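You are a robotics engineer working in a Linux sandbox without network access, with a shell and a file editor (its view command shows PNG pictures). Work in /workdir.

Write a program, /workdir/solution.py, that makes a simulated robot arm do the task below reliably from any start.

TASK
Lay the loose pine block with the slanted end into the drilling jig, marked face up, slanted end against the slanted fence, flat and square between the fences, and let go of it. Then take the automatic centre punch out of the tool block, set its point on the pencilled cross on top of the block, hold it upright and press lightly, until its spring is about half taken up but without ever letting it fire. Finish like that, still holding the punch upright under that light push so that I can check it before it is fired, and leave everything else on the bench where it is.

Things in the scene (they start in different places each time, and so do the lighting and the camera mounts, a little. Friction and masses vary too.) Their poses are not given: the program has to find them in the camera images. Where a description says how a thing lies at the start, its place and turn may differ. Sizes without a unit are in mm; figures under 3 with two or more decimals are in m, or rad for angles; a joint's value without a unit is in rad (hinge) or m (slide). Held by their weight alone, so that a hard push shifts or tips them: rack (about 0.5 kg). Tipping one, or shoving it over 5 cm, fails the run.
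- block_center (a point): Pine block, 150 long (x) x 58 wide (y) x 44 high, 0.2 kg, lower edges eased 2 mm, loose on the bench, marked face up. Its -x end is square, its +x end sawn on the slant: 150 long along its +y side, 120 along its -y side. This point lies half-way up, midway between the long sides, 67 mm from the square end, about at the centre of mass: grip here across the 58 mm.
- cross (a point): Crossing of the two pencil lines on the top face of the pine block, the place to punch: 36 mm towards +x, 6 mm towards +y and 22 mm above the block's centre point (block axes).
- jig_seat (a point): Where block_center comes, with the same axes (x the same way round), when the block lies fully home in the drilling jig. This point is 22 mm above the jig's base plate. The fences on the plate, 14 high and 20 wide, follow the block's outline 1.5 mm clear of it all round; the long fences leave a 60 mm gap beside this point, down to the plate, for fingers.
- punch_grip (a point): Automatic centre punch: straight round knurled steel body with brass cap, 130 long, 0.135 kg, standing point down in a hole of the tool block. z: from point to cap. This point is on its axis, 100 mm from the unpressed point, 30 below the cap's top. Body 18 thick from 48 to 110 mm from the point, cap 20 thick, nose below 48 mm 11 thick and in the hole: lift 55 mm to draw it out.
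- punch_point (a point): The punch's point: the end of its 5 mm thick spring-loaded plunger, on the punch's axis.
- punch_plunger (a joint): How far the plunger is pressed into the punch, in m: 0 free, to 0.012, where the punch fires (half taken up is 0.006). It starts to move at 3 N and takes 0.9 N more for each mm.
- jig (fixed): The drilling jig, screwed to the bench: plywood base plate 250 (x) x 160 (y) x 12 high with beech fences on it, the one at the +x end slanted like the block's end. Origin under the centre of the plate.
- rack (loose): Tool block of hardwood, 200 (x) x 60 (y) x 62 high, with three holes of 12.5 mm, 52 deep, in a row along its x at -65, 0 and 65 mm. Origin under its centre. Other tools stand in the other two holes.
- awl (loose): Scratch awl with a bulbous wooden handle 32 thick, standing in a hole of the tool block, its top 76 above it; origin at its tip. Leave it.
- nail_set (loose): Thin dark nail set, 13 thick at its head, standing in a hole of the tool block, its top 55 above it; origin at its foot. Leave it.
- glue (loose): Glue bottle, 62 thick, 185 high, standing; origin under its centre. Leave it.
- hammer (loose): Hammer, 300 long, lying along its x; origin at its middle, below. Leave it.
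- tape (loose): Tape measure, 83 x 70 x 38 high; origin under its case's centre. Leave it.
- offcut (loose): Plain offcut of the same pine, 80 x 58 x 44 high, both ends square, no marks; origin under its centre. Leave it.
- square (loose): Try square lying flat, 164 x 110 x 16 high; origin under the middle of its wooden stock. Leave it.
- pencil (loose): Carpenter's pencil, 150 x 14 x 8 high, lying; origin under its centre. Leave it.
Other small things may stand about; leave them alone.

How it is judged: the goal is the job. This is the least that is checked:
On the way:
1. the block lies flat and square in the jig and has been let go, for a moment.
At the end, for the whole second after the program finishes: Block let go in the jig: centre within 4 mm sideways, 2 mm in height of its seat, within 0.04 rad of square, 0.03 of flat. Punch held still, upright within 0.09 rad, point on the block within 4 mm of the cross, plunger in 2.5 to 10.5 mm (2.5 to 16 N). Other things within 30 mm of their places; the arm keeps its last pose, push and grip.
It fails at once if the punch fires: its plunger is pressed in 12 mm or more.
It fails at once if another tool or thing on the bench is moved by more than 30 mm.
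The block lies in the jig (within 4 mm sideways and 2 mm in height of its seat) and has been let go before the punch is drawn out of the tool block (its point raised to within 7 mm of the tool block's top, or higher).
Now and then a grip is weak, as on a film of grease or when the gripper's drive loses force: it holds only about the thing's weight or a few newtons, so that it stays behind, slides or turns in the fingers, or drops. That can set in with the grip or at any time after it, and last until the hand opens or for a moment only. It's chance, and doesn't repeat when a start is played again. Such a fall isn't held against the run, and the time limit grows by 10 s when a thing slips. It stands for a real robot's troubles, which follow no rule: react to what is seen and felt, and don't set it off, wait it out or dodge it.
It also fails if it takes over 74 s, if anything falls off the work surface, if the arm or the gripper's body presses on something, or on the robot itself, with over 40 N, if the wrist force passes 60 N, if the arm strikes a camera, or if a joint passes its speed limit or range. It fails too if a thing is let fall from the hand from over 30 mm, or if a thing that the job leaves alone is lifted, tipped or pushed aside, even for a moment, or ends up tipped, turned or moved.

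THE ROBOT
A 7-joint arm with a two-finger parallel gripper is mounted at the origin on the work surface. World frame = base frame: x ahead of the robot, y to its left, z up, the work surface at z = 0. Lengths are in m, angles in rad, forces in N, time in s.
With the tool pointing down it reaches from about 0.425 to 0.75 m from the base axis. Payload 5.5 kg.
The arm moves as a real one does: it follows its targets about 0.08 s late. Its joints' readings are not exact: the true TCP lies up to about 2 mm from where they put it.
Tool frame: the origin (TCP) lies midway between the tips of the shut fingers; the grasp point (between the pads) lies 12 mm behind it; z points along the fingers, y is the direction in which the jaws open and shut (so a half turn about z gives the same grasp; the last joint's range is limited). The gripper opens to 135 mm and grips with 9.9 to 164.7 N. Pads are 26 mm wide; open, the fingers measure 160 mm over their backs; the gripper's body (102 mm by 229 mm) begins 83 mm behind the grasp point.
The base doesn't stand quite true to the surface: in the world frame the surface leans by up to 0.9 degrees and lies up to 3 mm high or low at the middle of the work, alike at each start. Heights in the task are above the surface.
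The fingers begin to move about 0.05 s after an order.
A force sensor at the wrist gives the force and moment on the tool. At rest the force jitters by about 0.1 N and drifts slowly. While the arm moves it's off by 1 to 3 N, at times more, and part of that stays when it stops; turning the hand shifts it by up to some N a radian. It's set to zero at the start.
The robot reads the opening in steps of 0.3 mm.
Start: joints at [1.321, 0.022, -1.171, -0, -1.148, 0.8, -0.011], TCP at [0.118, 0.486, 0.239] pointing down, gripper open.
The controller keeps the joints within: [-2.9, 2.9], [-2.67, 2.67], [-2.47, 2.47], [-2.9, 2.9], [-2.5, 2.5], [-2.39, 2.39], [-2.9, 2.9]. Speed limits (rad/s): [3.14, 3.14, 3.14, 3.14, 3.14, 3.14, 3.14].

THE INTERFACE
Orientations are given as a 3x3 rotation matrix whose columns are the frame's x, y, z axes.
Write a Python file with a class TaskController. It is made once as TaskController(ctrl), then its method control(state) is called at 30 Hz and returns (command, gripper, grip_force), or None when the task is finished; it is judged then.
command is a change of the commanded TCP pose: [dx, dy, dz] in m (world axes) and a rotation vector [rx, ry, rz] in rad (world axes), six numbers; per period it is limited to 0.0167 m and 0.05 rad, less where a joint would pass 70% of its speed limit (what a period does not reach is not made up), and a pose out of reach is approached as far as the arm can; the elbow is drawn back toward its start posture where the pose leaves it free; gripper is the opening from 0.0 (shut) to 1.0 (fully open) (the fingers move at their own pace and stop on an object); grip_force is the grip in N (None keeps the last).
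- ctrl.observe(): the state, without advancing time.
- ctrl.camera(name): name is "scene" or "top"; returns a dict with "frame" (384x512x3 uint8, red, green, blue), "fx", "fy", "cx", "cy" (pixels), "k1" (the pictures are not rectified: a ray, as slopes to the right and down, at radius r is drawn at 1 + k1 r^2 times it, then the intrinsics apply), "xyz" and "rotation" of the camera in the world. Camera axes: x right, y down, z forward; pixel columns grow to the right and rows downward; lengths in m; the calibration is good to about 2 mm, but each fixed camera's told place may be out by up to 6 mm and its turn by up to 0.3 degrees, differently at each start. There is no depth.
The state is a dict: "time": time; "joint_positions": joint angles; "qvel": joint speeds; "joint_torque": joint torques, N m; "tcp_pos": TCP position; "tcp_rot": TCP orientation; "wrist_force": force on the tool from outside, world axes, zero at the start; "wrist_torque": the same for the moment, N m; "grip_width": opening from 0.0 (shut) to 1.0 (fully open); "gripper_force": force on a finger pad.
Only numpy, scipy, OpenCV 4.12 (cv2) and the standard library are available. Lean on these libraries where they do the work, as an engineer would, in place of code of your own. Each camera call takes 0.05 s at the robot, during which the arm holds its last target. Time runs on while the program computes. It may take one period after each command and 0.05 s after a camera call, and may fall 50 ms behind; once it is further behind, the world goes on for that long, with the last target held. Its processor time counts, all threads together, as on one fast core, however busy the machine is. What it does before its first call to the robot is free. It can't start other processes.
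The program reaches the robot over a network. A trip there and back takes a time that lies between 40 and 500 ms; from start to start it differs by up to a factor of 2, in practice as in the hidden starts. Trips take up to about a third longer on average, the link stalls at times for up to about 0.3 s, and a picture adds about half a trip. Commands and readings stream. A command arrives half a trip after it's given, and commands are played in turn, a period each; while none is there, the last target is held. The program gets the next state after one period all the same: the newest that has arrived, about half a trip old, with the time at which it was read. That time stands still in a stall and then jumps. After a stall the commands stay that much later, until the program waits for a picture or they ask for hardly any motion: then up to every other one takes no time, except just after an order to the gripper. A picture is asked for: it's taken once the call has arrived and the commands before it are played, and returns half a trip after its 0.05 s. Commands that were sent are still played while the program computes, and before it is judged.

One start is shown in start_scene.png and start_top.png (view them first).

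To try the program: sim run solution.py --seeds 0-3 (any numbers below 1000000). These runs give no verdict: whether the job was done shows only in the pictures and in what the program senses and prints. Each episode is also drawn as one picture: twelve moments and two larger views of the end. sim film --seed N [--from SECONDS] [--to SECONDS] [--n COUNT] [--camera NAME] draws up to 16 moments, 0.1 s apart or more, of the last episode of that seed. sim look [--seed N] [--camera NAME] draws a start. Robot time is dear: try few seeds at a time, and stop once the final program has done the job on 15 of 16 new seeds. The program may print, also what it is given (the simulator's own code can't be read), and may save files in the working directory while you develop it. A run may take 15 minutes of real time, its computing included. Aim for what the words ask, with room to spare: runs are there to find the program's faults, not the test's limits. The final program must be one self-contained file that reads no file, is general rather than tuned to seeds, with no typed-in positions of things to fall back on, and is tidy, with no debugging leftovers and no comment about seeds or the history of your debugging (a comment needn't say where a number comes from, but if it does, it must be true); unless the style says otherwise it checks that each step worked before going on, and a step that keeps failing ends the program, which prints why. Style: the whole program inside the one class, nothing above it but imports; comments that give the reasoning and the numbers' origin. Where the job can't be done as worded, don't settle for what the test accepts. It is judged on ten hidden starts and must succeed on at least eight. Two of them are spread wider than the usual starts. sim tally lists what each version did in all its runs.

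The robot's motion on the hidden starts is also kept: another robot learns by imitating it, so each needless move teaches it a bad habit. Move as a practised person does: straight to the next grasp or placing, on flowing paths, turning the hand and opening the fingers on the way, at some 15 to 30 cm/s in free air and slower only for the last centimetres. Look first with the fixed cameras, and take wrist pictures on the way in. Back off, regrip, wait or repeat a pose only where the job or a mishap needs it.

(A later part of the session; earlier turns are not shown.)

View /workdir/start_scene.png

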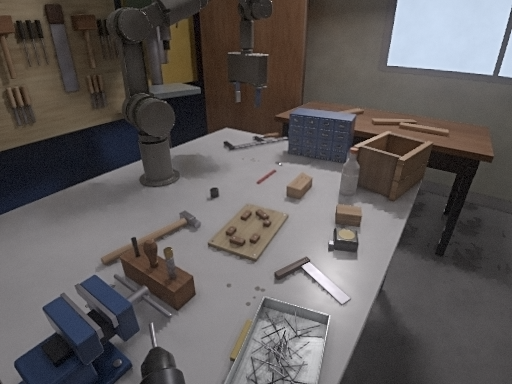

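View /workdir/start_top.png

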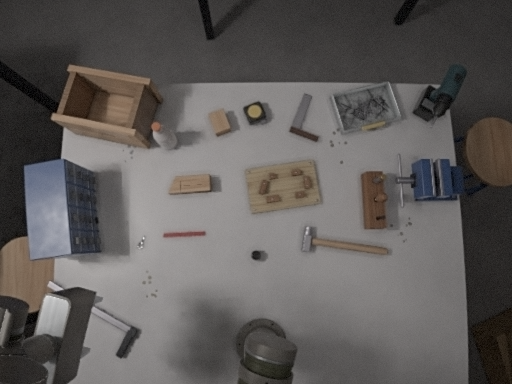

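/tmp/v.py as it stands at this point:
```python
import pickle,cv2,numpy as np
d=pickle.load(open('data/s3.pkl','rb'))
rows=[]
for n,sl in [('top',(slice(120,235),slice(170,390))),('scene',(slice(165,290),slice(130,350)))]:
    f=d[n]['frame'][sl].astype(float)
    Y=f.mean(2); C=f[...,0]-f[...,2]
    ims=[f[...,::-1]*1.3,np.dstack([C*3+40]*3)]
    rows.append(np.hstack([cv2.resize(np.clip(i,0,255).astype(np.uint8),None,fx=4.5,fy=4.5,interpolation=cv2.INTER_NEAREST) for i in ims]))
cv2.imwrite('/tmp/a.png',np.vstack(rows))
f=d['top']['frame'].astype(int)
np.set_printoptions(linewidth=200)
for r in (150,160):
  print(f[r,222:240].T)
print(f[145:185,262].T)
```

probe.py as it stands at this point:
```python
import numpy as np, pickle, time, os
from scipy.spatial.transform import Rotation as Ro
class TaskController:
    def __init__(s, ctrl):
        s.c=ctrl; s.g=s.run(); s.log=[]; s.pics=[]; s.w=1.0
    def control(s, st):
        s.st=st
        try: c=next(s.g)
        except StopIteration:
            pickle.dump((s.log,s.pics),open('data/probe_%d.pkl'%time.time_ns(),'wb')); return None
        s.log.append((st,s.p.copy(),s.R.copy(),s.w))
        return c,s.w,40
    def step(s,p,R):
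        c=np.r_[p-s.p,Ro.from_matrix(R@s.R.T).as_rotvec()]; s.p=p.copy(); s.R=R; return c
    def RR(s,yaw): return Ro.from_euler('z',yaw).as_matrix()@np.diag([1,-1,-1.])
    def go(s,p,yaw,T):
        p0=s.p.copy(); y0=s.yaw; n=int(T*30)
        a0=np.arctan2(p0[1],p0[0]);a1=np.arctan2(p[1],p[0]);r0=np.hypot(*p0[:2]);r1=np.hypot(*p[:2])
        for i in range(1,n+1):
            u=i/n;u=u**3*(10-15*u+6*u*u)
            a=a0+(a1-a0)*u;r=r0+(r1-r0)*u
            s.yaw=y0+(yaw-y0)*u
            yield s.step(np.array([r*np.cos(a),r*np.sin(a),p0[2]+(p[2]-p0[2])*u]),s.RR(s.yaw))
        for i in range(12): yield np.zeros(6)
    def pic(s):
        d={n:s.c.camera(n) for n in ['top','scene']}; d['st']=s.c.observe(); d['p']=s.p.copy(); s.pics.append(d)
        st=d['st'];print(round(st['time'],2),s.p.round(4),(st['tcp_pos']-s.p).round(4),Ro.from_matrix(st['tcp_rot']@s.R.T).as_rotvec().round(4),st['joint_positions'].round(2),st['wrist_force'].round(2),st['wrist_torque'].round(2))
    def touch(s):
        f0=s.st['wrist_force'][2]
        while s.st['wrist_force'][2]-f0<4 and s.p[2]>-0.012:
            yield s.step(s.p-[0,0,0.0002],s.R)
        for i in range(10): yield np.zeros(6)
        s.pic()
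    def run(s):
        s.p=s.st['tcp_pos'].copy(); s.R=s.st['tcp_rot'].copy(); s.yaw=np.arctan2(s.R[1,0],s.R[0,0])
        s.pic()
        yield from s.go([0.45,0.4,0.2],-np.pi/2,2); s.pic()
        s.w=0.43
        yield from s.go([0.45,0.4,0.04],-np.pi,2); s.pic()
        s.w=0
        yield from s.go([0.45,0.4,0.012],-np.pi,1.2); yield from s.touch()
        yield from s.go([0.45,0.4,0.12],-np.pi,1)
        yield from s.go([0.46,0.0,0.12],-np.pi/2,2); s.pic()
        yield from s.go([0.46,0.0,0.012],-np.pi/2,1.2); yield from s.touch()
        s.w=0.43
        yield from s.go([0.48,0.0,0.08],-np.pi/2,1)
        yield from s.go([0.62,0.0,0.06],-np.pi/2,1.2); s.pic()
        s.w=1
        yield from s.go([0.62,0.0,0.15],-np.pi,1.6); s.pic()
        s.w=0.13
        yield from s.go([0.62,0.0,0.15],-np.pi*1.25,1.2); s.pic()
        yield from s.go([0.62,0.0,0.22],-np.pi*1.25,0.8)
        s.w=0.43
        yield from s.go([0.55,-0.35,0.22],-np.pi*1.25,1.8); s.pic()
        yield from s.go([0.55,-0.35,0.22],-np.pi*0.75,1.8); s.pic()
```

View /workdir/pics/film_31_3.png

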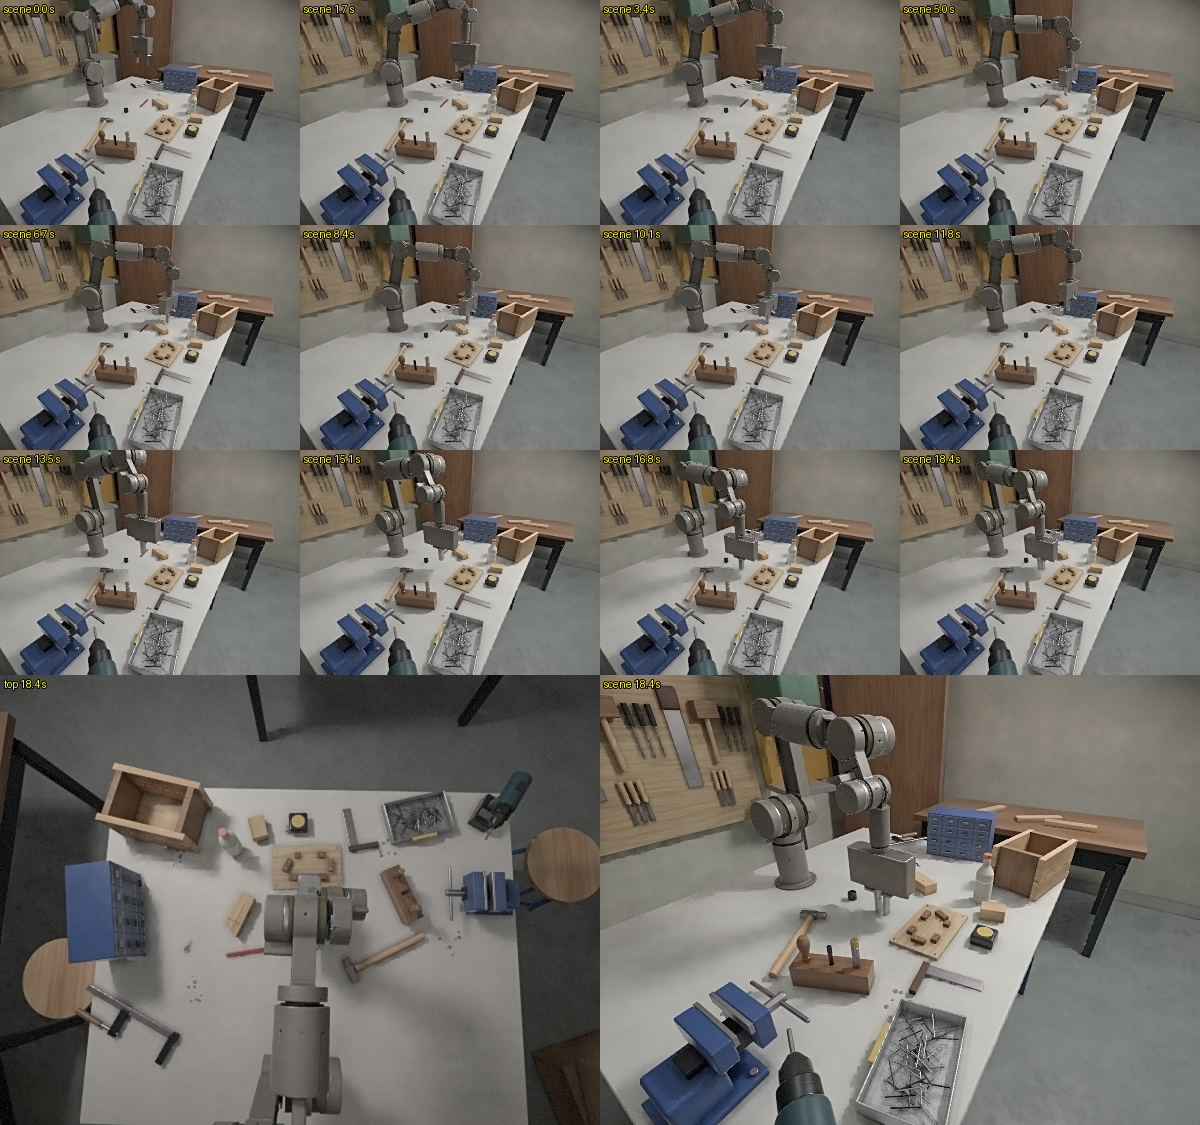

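```bash
cd /workdir; cat > util.py <<'E'
import pickle,cv2,numpy as np
from scipy.spatial.transform import Rotation as Ro
np.set_printoptions(precision=4,suppress=True,linewidth=200)
def load(s): return pickle.load(open(f'/workdir/data/s{s}.pkl','rb'))
def proj(c,P):
    q=(np.asarray(P,float)-c['xyz'])@c['rotation']; n=q[...,:2]/q[...,2:]
    n=n*(1+c['k1']*(n**2).sum(-1,keepdims=True))
    return n*[c['fx'],c['fy']]+[c['cx'],c['cy']]
def ortho(c,z,x0=0.25,x1=0.95,y0=-0.7,y1=0.7,r=0.001):
    X,Y=np.meshgrid(np.arange(x1,x0,-r),np.arange(y1,y0,-r),indexing='ij')
    u=proj(c,np.dstack([X,Y,X*0+z])).astype(np.float32)
    return cv2.remap(c['frame'],u[...,0],u[...,1],cv2.INTER_CUBIC)
E
python3 -c "
from util import *
o=ortho(load(3)['top'],0)[...,::-1].copy()
for x in range(3,10): cv2.line(o,(0,950-x*100),(1400,950-x*100),(0,255,0),1); cv2.putText(o,str(x/10),(0,950-x*100),0,.5,(0,255,0))
for y in range(-6,7): cv2.line(o,(700-y*100,0),(700-y*100,700),(0,255,0),1); cv2.putText(o,str(y/10),(700-y*100,15),0,.5,(0,255,0))
cv2.imwrite('/tmp/a.png',o)"
```

View /tmp/a.png

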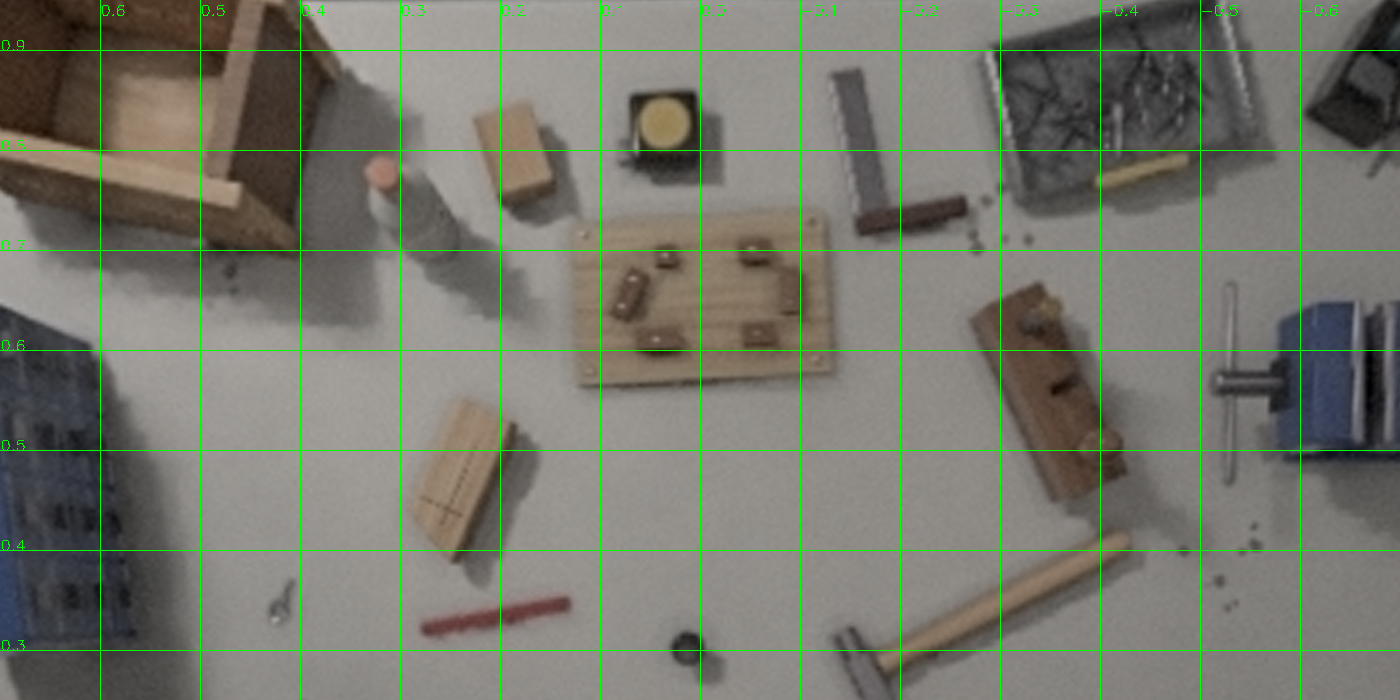

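```bash
cd /workdir; python3 - <<'E'
s=open('probe.py').read()
i=s.index("        yield from s.go([0.45,0.4,0.2]")
s=s[:i]+'''        P=np.pi
        yield from s.go([0.45,0.4,0.2],-P/2,1.6); s.pic()
        s.w=0.43
        yield from s.go([0.58,0.36,0.06],-P,1.8); s.pic()
        s.w=0
        yield from s.go([0.58,0.36,0.006],-P,1.2); yield from s.touch()
        yield from s.go([0.58,0.36,0.12],-P,1)
        yield from s.go([0.44,-0.18,0.12],-P/2,2.5); s.pic()
        yield from s.go([0.44,-0.18,0.012],-P/2,1.2); yield from s.touch()
        yield from s.go([0.44,-0.18,0.08],-P/2,1)
        yield from s.go([0.64,-0.19,0.08],-P/2,1.2); s.pic()
        yield from s.go([0.64,-0.19,0.012],-P/2,1.2); yield from s.touch()
        yield from s.go([0.64,-0.19,0.08],-P/2,1)
        s.w=0.43
        yield from s.go([0.62,0.0,0.06],-P/2,1.2); s.pic()
        s.w=1
        yield from s.go([0.62,0.0,0.15],-P,1.6); s.pic()
        s.w=0.13
        yield from s.go([0.62,0.0,0.15],-P*1.25,1.2); s.pic()
        yield from s.go([0.62,0.0,0.22],-P*1.25,0.8)
        s.w=0.43
        yield from s.go([0.55,-0.35,0.22],-P*1.25,1.8); s.pic()
        yield from s.go([0.55,-0.35,0.22],-P*0.75,1.8); s.pic()
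        s.w=1
        yield from s.go([0.68,-0.25,0.2],-P*0.85,1.8); s.pic()
        yield from s.go([0.68,-0.25,0.2],-P*1.35,1.8); s.pic()
'''
s=s.replace("f0<4 ","f0<2 ").replace("0.0002]","0.00012]")
open('probe.py','w').write(s)
E
sim run probe.py --seeds 3; mv data/probe_* data/p3.pkl;  python3 -c "
from util import *
log,pics=pickle.load(open('data/p3.pkl','rb'))
ims=[]
for d in pics:
    u=proj(d['scene'],d['st']['tcp_pos']+[0,0,.08]).astype(int)
    f=cv2.copyMakeBorder(d['scene']['frame'],100,100,100,100,0)[u[1]+25:u[1]+175,u[0]+35:u[0]+165,::-1]
    ims.append(cv2.resize(f,None,fx=3,fy=3,interpolation=cv2.INTER_CUBIC))
ims+= [ims[0]*0]*(15-len(ims))
cv2.imwrite('/tmp/a.png',np.vstack([np.hstack(ims[i*5:i*5+5]) for i in range(3)]))
ims=[d['top']['frame'][...,::-1] for d in pics];ims+= [ims[0]*0]*(16-len(ims))
cv2.imwrite('/tmp/b.png',np.vstack([np.hstack(ims[i*4:i*4+4]) for i in range(4)]))
"
```

View /tmp/a.png

View /tmp/b.png

```text
seed 3: ran (44.62 s, 0.05 s of it while the program computed)
  peaks (forces smoothed over 0.04 s; joint_speed as a share of its limit): {'wrist_N': 13.84, 'joint_speed': 0.6}
  printed:
    0.23 [0.1182 0.4855 0.238 ] [ 0. -0.  0.] [-0. -0. -0.] [ 1.32  0.02 -1.17  0.   -1.15  0.8  -0.01] [ 0.02 -0.05 -0.06] [ 0.01 -0.   -0.  ]
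    2.52 [0.45 0.4  0.2 ] [0.0003 0.0001 0.0006] [ 0.0007 -0.0008  0.0001] [ 0.72  0.3  -0.98  0.   -1.    0.87 -0.85] [-0.38 -0.26 -0.39] [-0.01 -0.01 -0.  ]
    5.01 [0.58 0.36 0.06] [0.0003 0.0008 0.0008] [ 0.0011 -0.0017  0.0333] [ 0.55  0.54 -0.97  0.   -0.85  0.78  0.51] [-0.3  -0.5  -0.21] [ 0.01  0.03 -0.  ]
    9.16 [ 0.58   0.36  -0.001] [ 0.0004 -0.      0.0011] [-0.0005 -0.0019  0.0332] [ 0.55  0.58 -1.04 -0.   -0.84  0.69  0.51] [-2.15 -1.71  6.42] [-0.36  0.53 -0.03]
    13.75 [ 0.44 -0.18  0.12] [-0.0001  0.0003  0.0005] [0.0014 0.0006 0.0332] [-0.4  -0.06 -1.49  0.   -1.14  0.57 -2.  ] [-0.07 -0.06 -0.15] [-0.01  0.   -0.  ]
    17.85 [ 0.44   -0.18    0.0053] [-0.0003  0.0011  0.0011] [0.0029 0.001  0.0331] [-0.4  -0.   -1.68  0.   -1.05  0.41 -2.01] [-3.98  2.21 13.17] [ 0.38  0.94 -0.03]
    21.12 [ 0.64 -0.19  0.08] [-0.0005  0.0002  0.0006] [0.0011 0.0013 0.0333] [-0.3   0.49 -0.99  0.   -0.88  0.79 -1.9 ] [-0.02  0.04 -0.28] [-0.01 -0.    0.01]
    24.69 [ 0.64   -0.19    0.0071] [0.0004 0.0007 0.0011] [ 0.0018 -0.001   0.0331] [-0.3   0.53 -1.09  0.   -0.86  0.67 -1.9 ] [-0.89 -0.9   7.75] [-0.35  0.14 -0.02]
    27.97 [0.62 0.   0.06] [0.0001 0.0008 0.0006] [ 0.002  -0.      0.0334] [-0.01  0.36 -1.18  0.   -0.94  0.66 -1.61] [ 0.1  -0.32 -0.33] [-0.02  0.01 -0.01]
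    30.23 [0.62 0.   0.15] [-0.      0.0003  0.0002] [ 0.     -0.0008  0.1448] [-0.01  0.34 -1.02  0.   -0.97  0.8  -0.15] [ 0.09 -0.51 -0.03] [0.02 0.01 0.01]
    32.09 [0.62 0.   0.15] [-0.0004  0.0002  0.0011] [-0.0014 -0.0005  0.145 ] [-0.01  0.34 -1.02 -0.   -0.97  0.8   0.63] [-0.17 -1.11 -0.62] [0.02 0.02 0.  ]
    35.79 [ 0.55 -0.35  0.22] [ 0.0001 -0.0002  0.0007] [-0.0021 -0.0006  0.1446] [-0.57  0.45 -0.77 -0.   -0.91  1.01  0.07] [ 0.12 -0.73 -0.  ] [ 0.02  0.02 -0.  ]
    38.27 [ 0.55 -0.35  0.22] [0.001  0.     0.0013] [ 0.0002 -0.0027  0.1117] [-0.58  0.45 -0.77  0.   -0.9   1.02 -1.47] [ 0.12 -0.44  0.36] [-0.02 -0.01 -0.  ]
    40.75 [ 0.68 -0.25  0.2 ] [0.0009 0.0002 0.0009] [ 0.0008 -0.0026  0.1115] [-0.36  0.69 -0.53  0.   -0.73  1.18 -0.94] [-0.05 -0.53 -0.19] [-0.    0.04  0.  ]
    43.24 [ 0.68 -0.25  0.2 ] [0.0005 0.0007 0.0005] [-0.0013 -0.0011  0.1454] [-0.36  0.68 -0.55 -0.   -0.72  1.19  0.6 ] [-0.05 -0.88 -0.17] [ 0.02  0.02 -0.  ]
seed 3 drawn, picture: /workdir/pics/film_32_3.png
1 run
```

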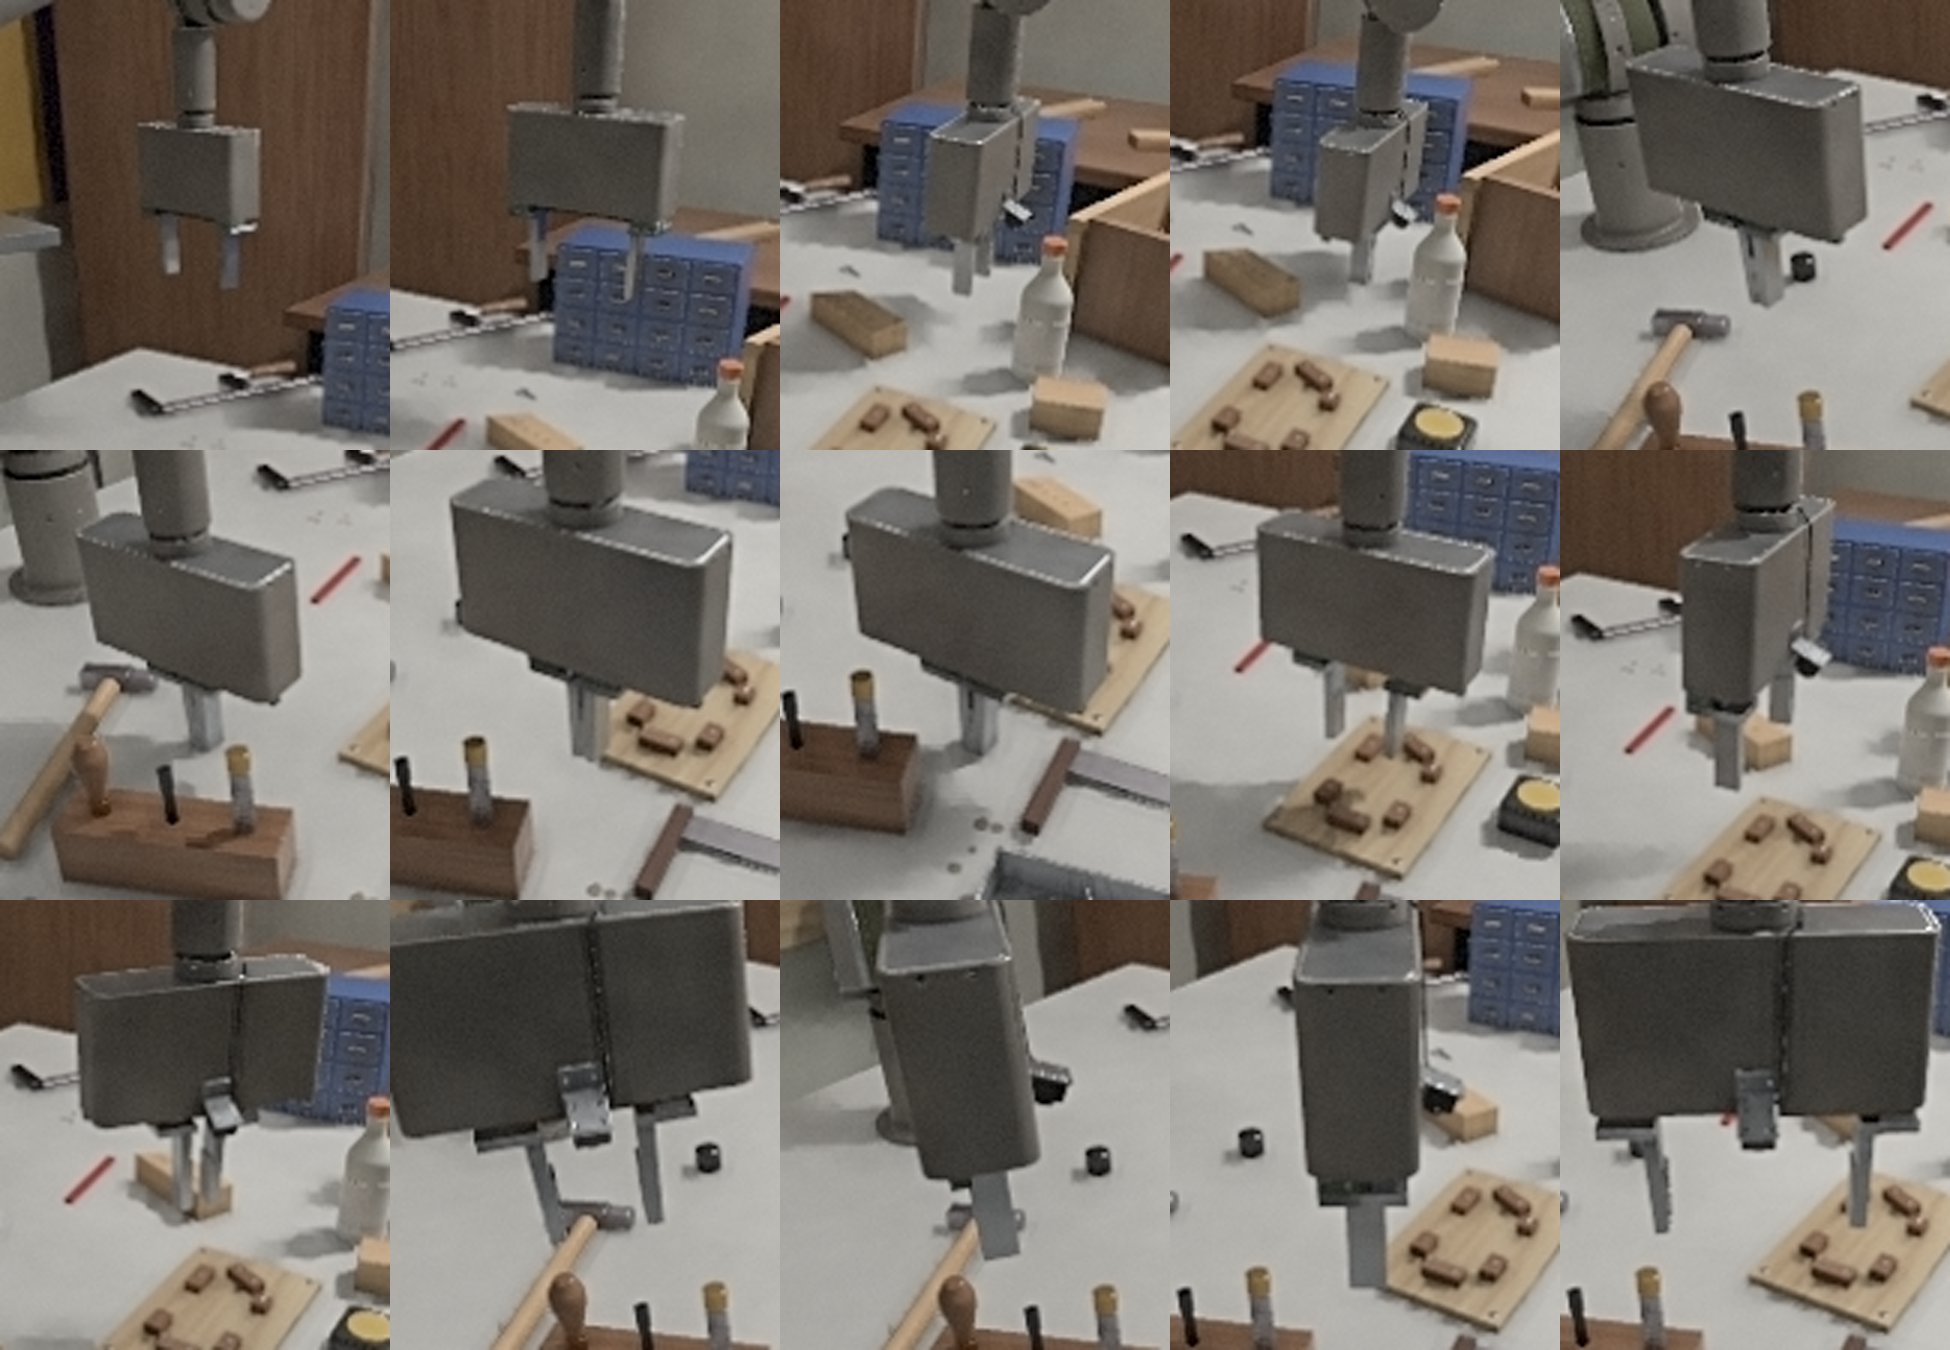

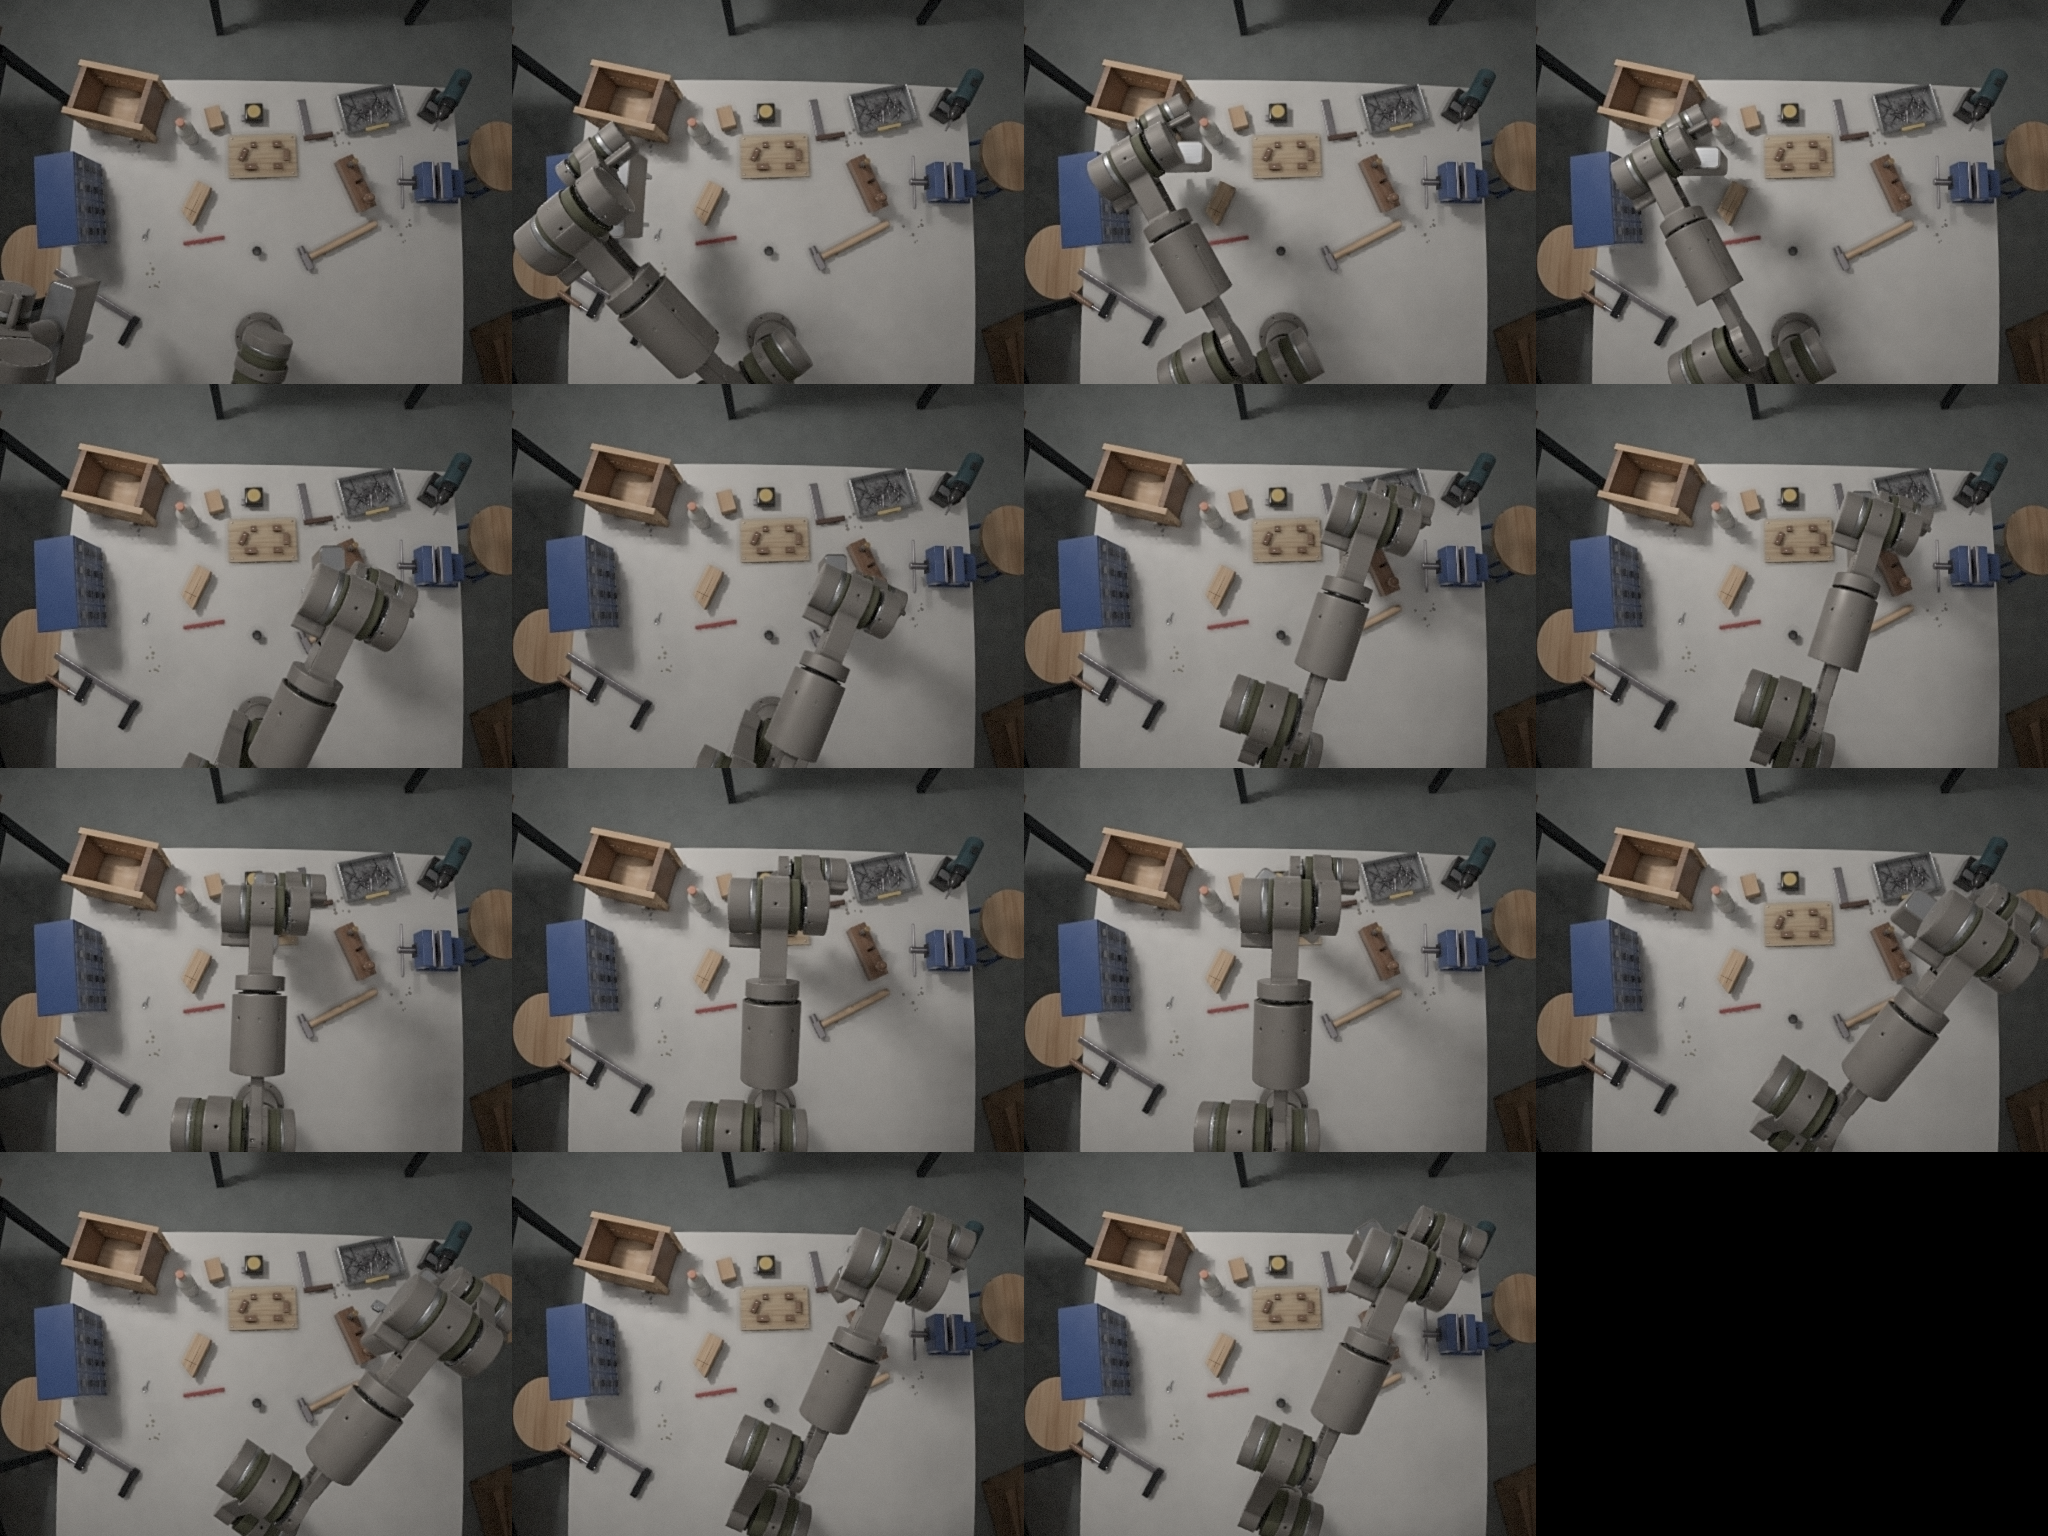

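```bash
cd /workdir; cat > coarse.py <<'E'
from util import *
import time
A=np.array([[.45,.4,-.0014],[.46,0,.0039],[.58,.36,.0001],[.44,-.18,.0064],[.64,-.19,.0082]])
co=np.linalg.lstsq(np.c_[np.ones(5),A[:,0]-.55,A[:,1]],A[:,2],rcond=None)[0]
def rect(a,b): return np.array([[-a,-b],[a,-b],[a,b],[-a,b]])/2
BLOCK=np.array([[-67,-29],[53,-29],[83,29],[-67,29]])/1e3
def wood(c):
    f=c['frame'].astype(np.float32)
    Y=f@np.float32([.299,.587,.114]); C=f[...,0]-f[...,2]
    X,Yy=np.meshgrid(np.linspace(.25,.75,30),np.linspace(-.45,.45,40))
    u=proj(c,np.dstack([X,Yy,X*0])).reshape(-1,2).round().astype(int).clip(0,[511,383])
    r=(C/Y)[u[:,1],u[:,0]]; tint=np.median(r)
    C=C-tint*Y
    return Y,C,C/(cv2.GaussianBlur(Y,(0,0),1.2)+5)
def detect(c,W,poly,h,nyaw,span,free):
    r=.004
    X,Y=np.meshgrid(np.arange(0.05,.92,r),np.arange(-.72,.72,r),indexing='ij')
    u=proj(c,np.dstack([X,Y,co[0]+co[1]*(X-.55)+co[2]*Y+h*.6])).astype(np.float32)
    m=cv2.remap(np.clip(W/.2,0,1),u[...,0],u[...,1],cv2.INTER_LINEAR)
    ok=(np.hypot(X,Y)>.36)&(np.hypot(X,Y)<.8)
    for (p,q) in free: ok&=np.hypot(X-p[0],Y-p[1])>q
    n=int(np.linalg.norm(poly,axis=1).max()/r)+6
    best=[]
    for a in np.arange(nyaw)*span/nyaw:
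        R=np.array([[np.cos(a),-np.sin(a)],[np.sin(a),np.cos(a)]])
        k=np.zeros((2*n+1,2*n+1),np.uint8)
        cv2.fillConvexPoly(k,np.round(((poly@R.T)[:,::-1]/r+n)*16).astype(np.int32),1,shift=4)
        ring=cv2.dilate(k,cv2.getStructuringElement(cv2.MORPH_ELLIPSE,(11,11)))-k
        s=cv2.filter2D(m,-1,np.float32(k/k.sum()-ring/ring.sum()))*ok
        i=np.unravel_index(s.argmax(),s.shape); best.append((s[i],X[i],Y[i],a))
    return np.array(max(best))
if __name__=='__main__':
    print(co, A[:,2]-np.c_[np.ones(5),A[:,0]-.55,A[:,1]]@co)
    out={};ims=[]
    for s in range(30):
        c=load(s)['top']; t=time.process_time(); W=wood(c)[2]
        j=detect(c,W,rect(.25,.16),.012,36,np.pi,[])
        k=detect(c,W,rect(.2,.06),.062,36,np.pi,[(j[1:3],.12)])
        b=detect(c,W,BLOCK,.044,48,2*np.pi,[(j[1:3],.12),(k[1:3],.1)])
        print(s,j,k,b,round(time.process_time()-t,2)); out[s]=(j,k,b)
        im=cv2.resize(c['frame'][...,::-1],None,fx=1,fy=1).copy()
        for v,poly,h in ((j,rect(.25,.16),.012),(k,rect(.2,.06),.062),(b,BLOCK,.044)):
            a=v[3];R=np.array([[np.cos(a),-np.sin(a)],[np.sin(a),np.cos(a)]])
            cv2.polylines(im,[proj(c,np.c_[poly@R.T+v[1:3],[h]*4]).round().astype(np.int32)],True,(0,255,0))
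        ims.append(im[70:290,100:430])
    cv2.imwrite('/tmp/a.png',np.vstack([np.hstack(ims[i*6:i*6+6]) for i in range(5)]))
    pickle.dump(out,open('/tmp/coarse.pkl','wb'))
E
python3 coarse.py
```

View /tmp/a.png

```text
[ 0.0048  0.0084 -0.0136] [ 0.0001 -0.0002 -0.      0.0001  0.    ]
0 [ 0.8099  0.554  -0.096   1.309 ] [0.6239 0.594  0.312  2.0071] [0.5785 0.766  0.172  6.0214] 0.5
1 [ 0.8117  0.67   -0.028   1.8326] [ 0.6919  0.554  -0.26    0.    ] [0.7543 0.47   0.196  2.2253] 0.45
2 [ 0.8075  0.462  -0.136   1.309 ] [0.5601 0.562  0.336  2.3562] [0.5912 0.766  0.136  0.1309] 0.47
3 [0.8103 0.646  0.     1.6581] [ 0.6385  0.55   -0.336   0.4363] [0.7357 0.47   0.232  2.7489] 0.46
4 [ 0.7878  0.498  -0.024   1.309 ] [ 0.7166  0.526  -0.24    0.4363] [0.7175 0.506  0.452  0.9163] 0.47
5 [0.8147 0.63   0.064  1.3963] [0.601  0.418  0.408  2.7053] [ 0.7149  0.518  -0.312   1.0472] 0.46
6 [ 0.8165  0.546  -0.008   1.4835] [0.7222 0.462  0.304  0.6109] [ 0.7055  0.454  -0.4     0.9163] 0.45
7 [0.8124 0.594  0.064  1.3963] [ 0.7032  0.442  -0.344   2.5307] [0.6155 0.614  0.316  4.8433] 0.45
8 [0.8162 0.45   0.016  1.7453] [0.713  0.49   0.24   3.0543] [ 0.6143  0.534  -0.436   6.1523] 0.46
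9 [0.7995 0.626  0.     1.7453] [ 0.6358  0.462  -0.244   2.3562] [0.5782 0.778  0.144  0.2618] 0.46
10 [0.7987 0.674  0.06   1.3963] [ 0.7326  0.466  -0.28    2.7925] [0.67   0.574  0.384  1.5708] 0.47
11 [0.8343 0.418  0.08   1.309 ] [ 0.6257  0.438  -0.404   2.1817] [0.5579 0.738  0.16   2.7489] 0.41
12 [0.8008 0.638  0.16   1.3963] [ 0.5636  0.41   -0.368   0.0873] [0.6859 0.51   0.472  3.4034] 0.41
13 [0.784  0.698  0.136  1.3963] [ 0.7207  0.418  -0.244   3.0543] [0.7467 0.534  0.252  0.3927] 0.43
14 [0.8206 0.47   0.076  1.8326] [0.743  0.398  0.36   2.7053] [ 0.7235  0.494  -0.376   1.1781] 0.44
15 [0.8137 0.63   0.112  1.309 ] [0.7385 0.41   0.372  0.6981] [ 0.7361  0.606  -0.268   0.6545] 0.44
16 [ 0.8428  0.494  -0.02    1.4835] [ 0.5812  0.526  -0.312   0.6109] [0.7152 0.51   0.272  6.1523] 0.44
17 [ 0.8308  0.518  -0.1     1.4835] [0.7896 0.474  0.2    2.8798] [ 0.7461  0.37   -0.404   5.1051] 0.45
18 [0.8117 0.606  0.032  1.309 ] [0.6857 0.558  0.34   0.0873] [ 0.7525  0.67   -0.228   3.2725] 0.44
19 [0.7822 0.586  0.156  1.309 ] [ 0.6345  0.414  -0.42    1.6581] [0.5866 0.778  0.144  3.2725] 0.45
20 [0.8038 0.514  0.092  1.5708] [ 0.586   0.438  -0.368   1.1345] [0.4509 0.782  0.164  6.1523] 0.48
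21 [0.7893 0.606  0.056  1.309 ] [0.7677 0.486  0.336  0.2618] [ 0.7274  0.446  -0.34    3.4034] 0.47
22 [0.8195 0.574  0.004  1.6581] [0.6875 0.414  0.272  2.7053] [ 0.739   0.538  -0.328   1.7017] 0.5
23 [ 0.7852  0.646  -0.032   1.309 ] [ 0.7776  0.602  -0.324   2.7925] [0.7418 0.49   0.268  0.5236] 0.48
24 [0.8209 0.486  0.068  1.5708] [0.592  0.462  0.32   2.1817] [0.5328 0.778  0.164  6.0214] 0.46
25 [ 0.805   0.63   -0.124   1.4835] [ 0.6804  0.378  -0.336   3.0543] [0.7114 0.378  0.296  0.9163] 0.48
26 [0.8105 0.554  0.056  1.6581] [ 0.6243  0.494  -0.272   2.5307] [0.5429 0.742  0.172  2.7489] 0.45
27 [0.8176 0.474  0.004  1.4835] [ 0.7184  0.566  -0.312   2.9671] [0.7063 0.542  0.312  0.9163] 0.48
28 [0.7805 0.674  0.164  1.309 ] [ 0.6041  0.566  -0.268   0.6981] [0.7325 0.522  0.284  2.0944] 0.42
29 [ 0.8062  0.43   -0.044   1.3963] [ 0.6711  0.406  -0.26    2.9671] [0.7181 0.426  0.328  5.3669] 0.41
/workdir/coarse.py:12: RuntimeWarning: invalid value encountered in divide
  r=(C/Y)[u[:,1],u[:,0]]; tint=np.median(r)
```

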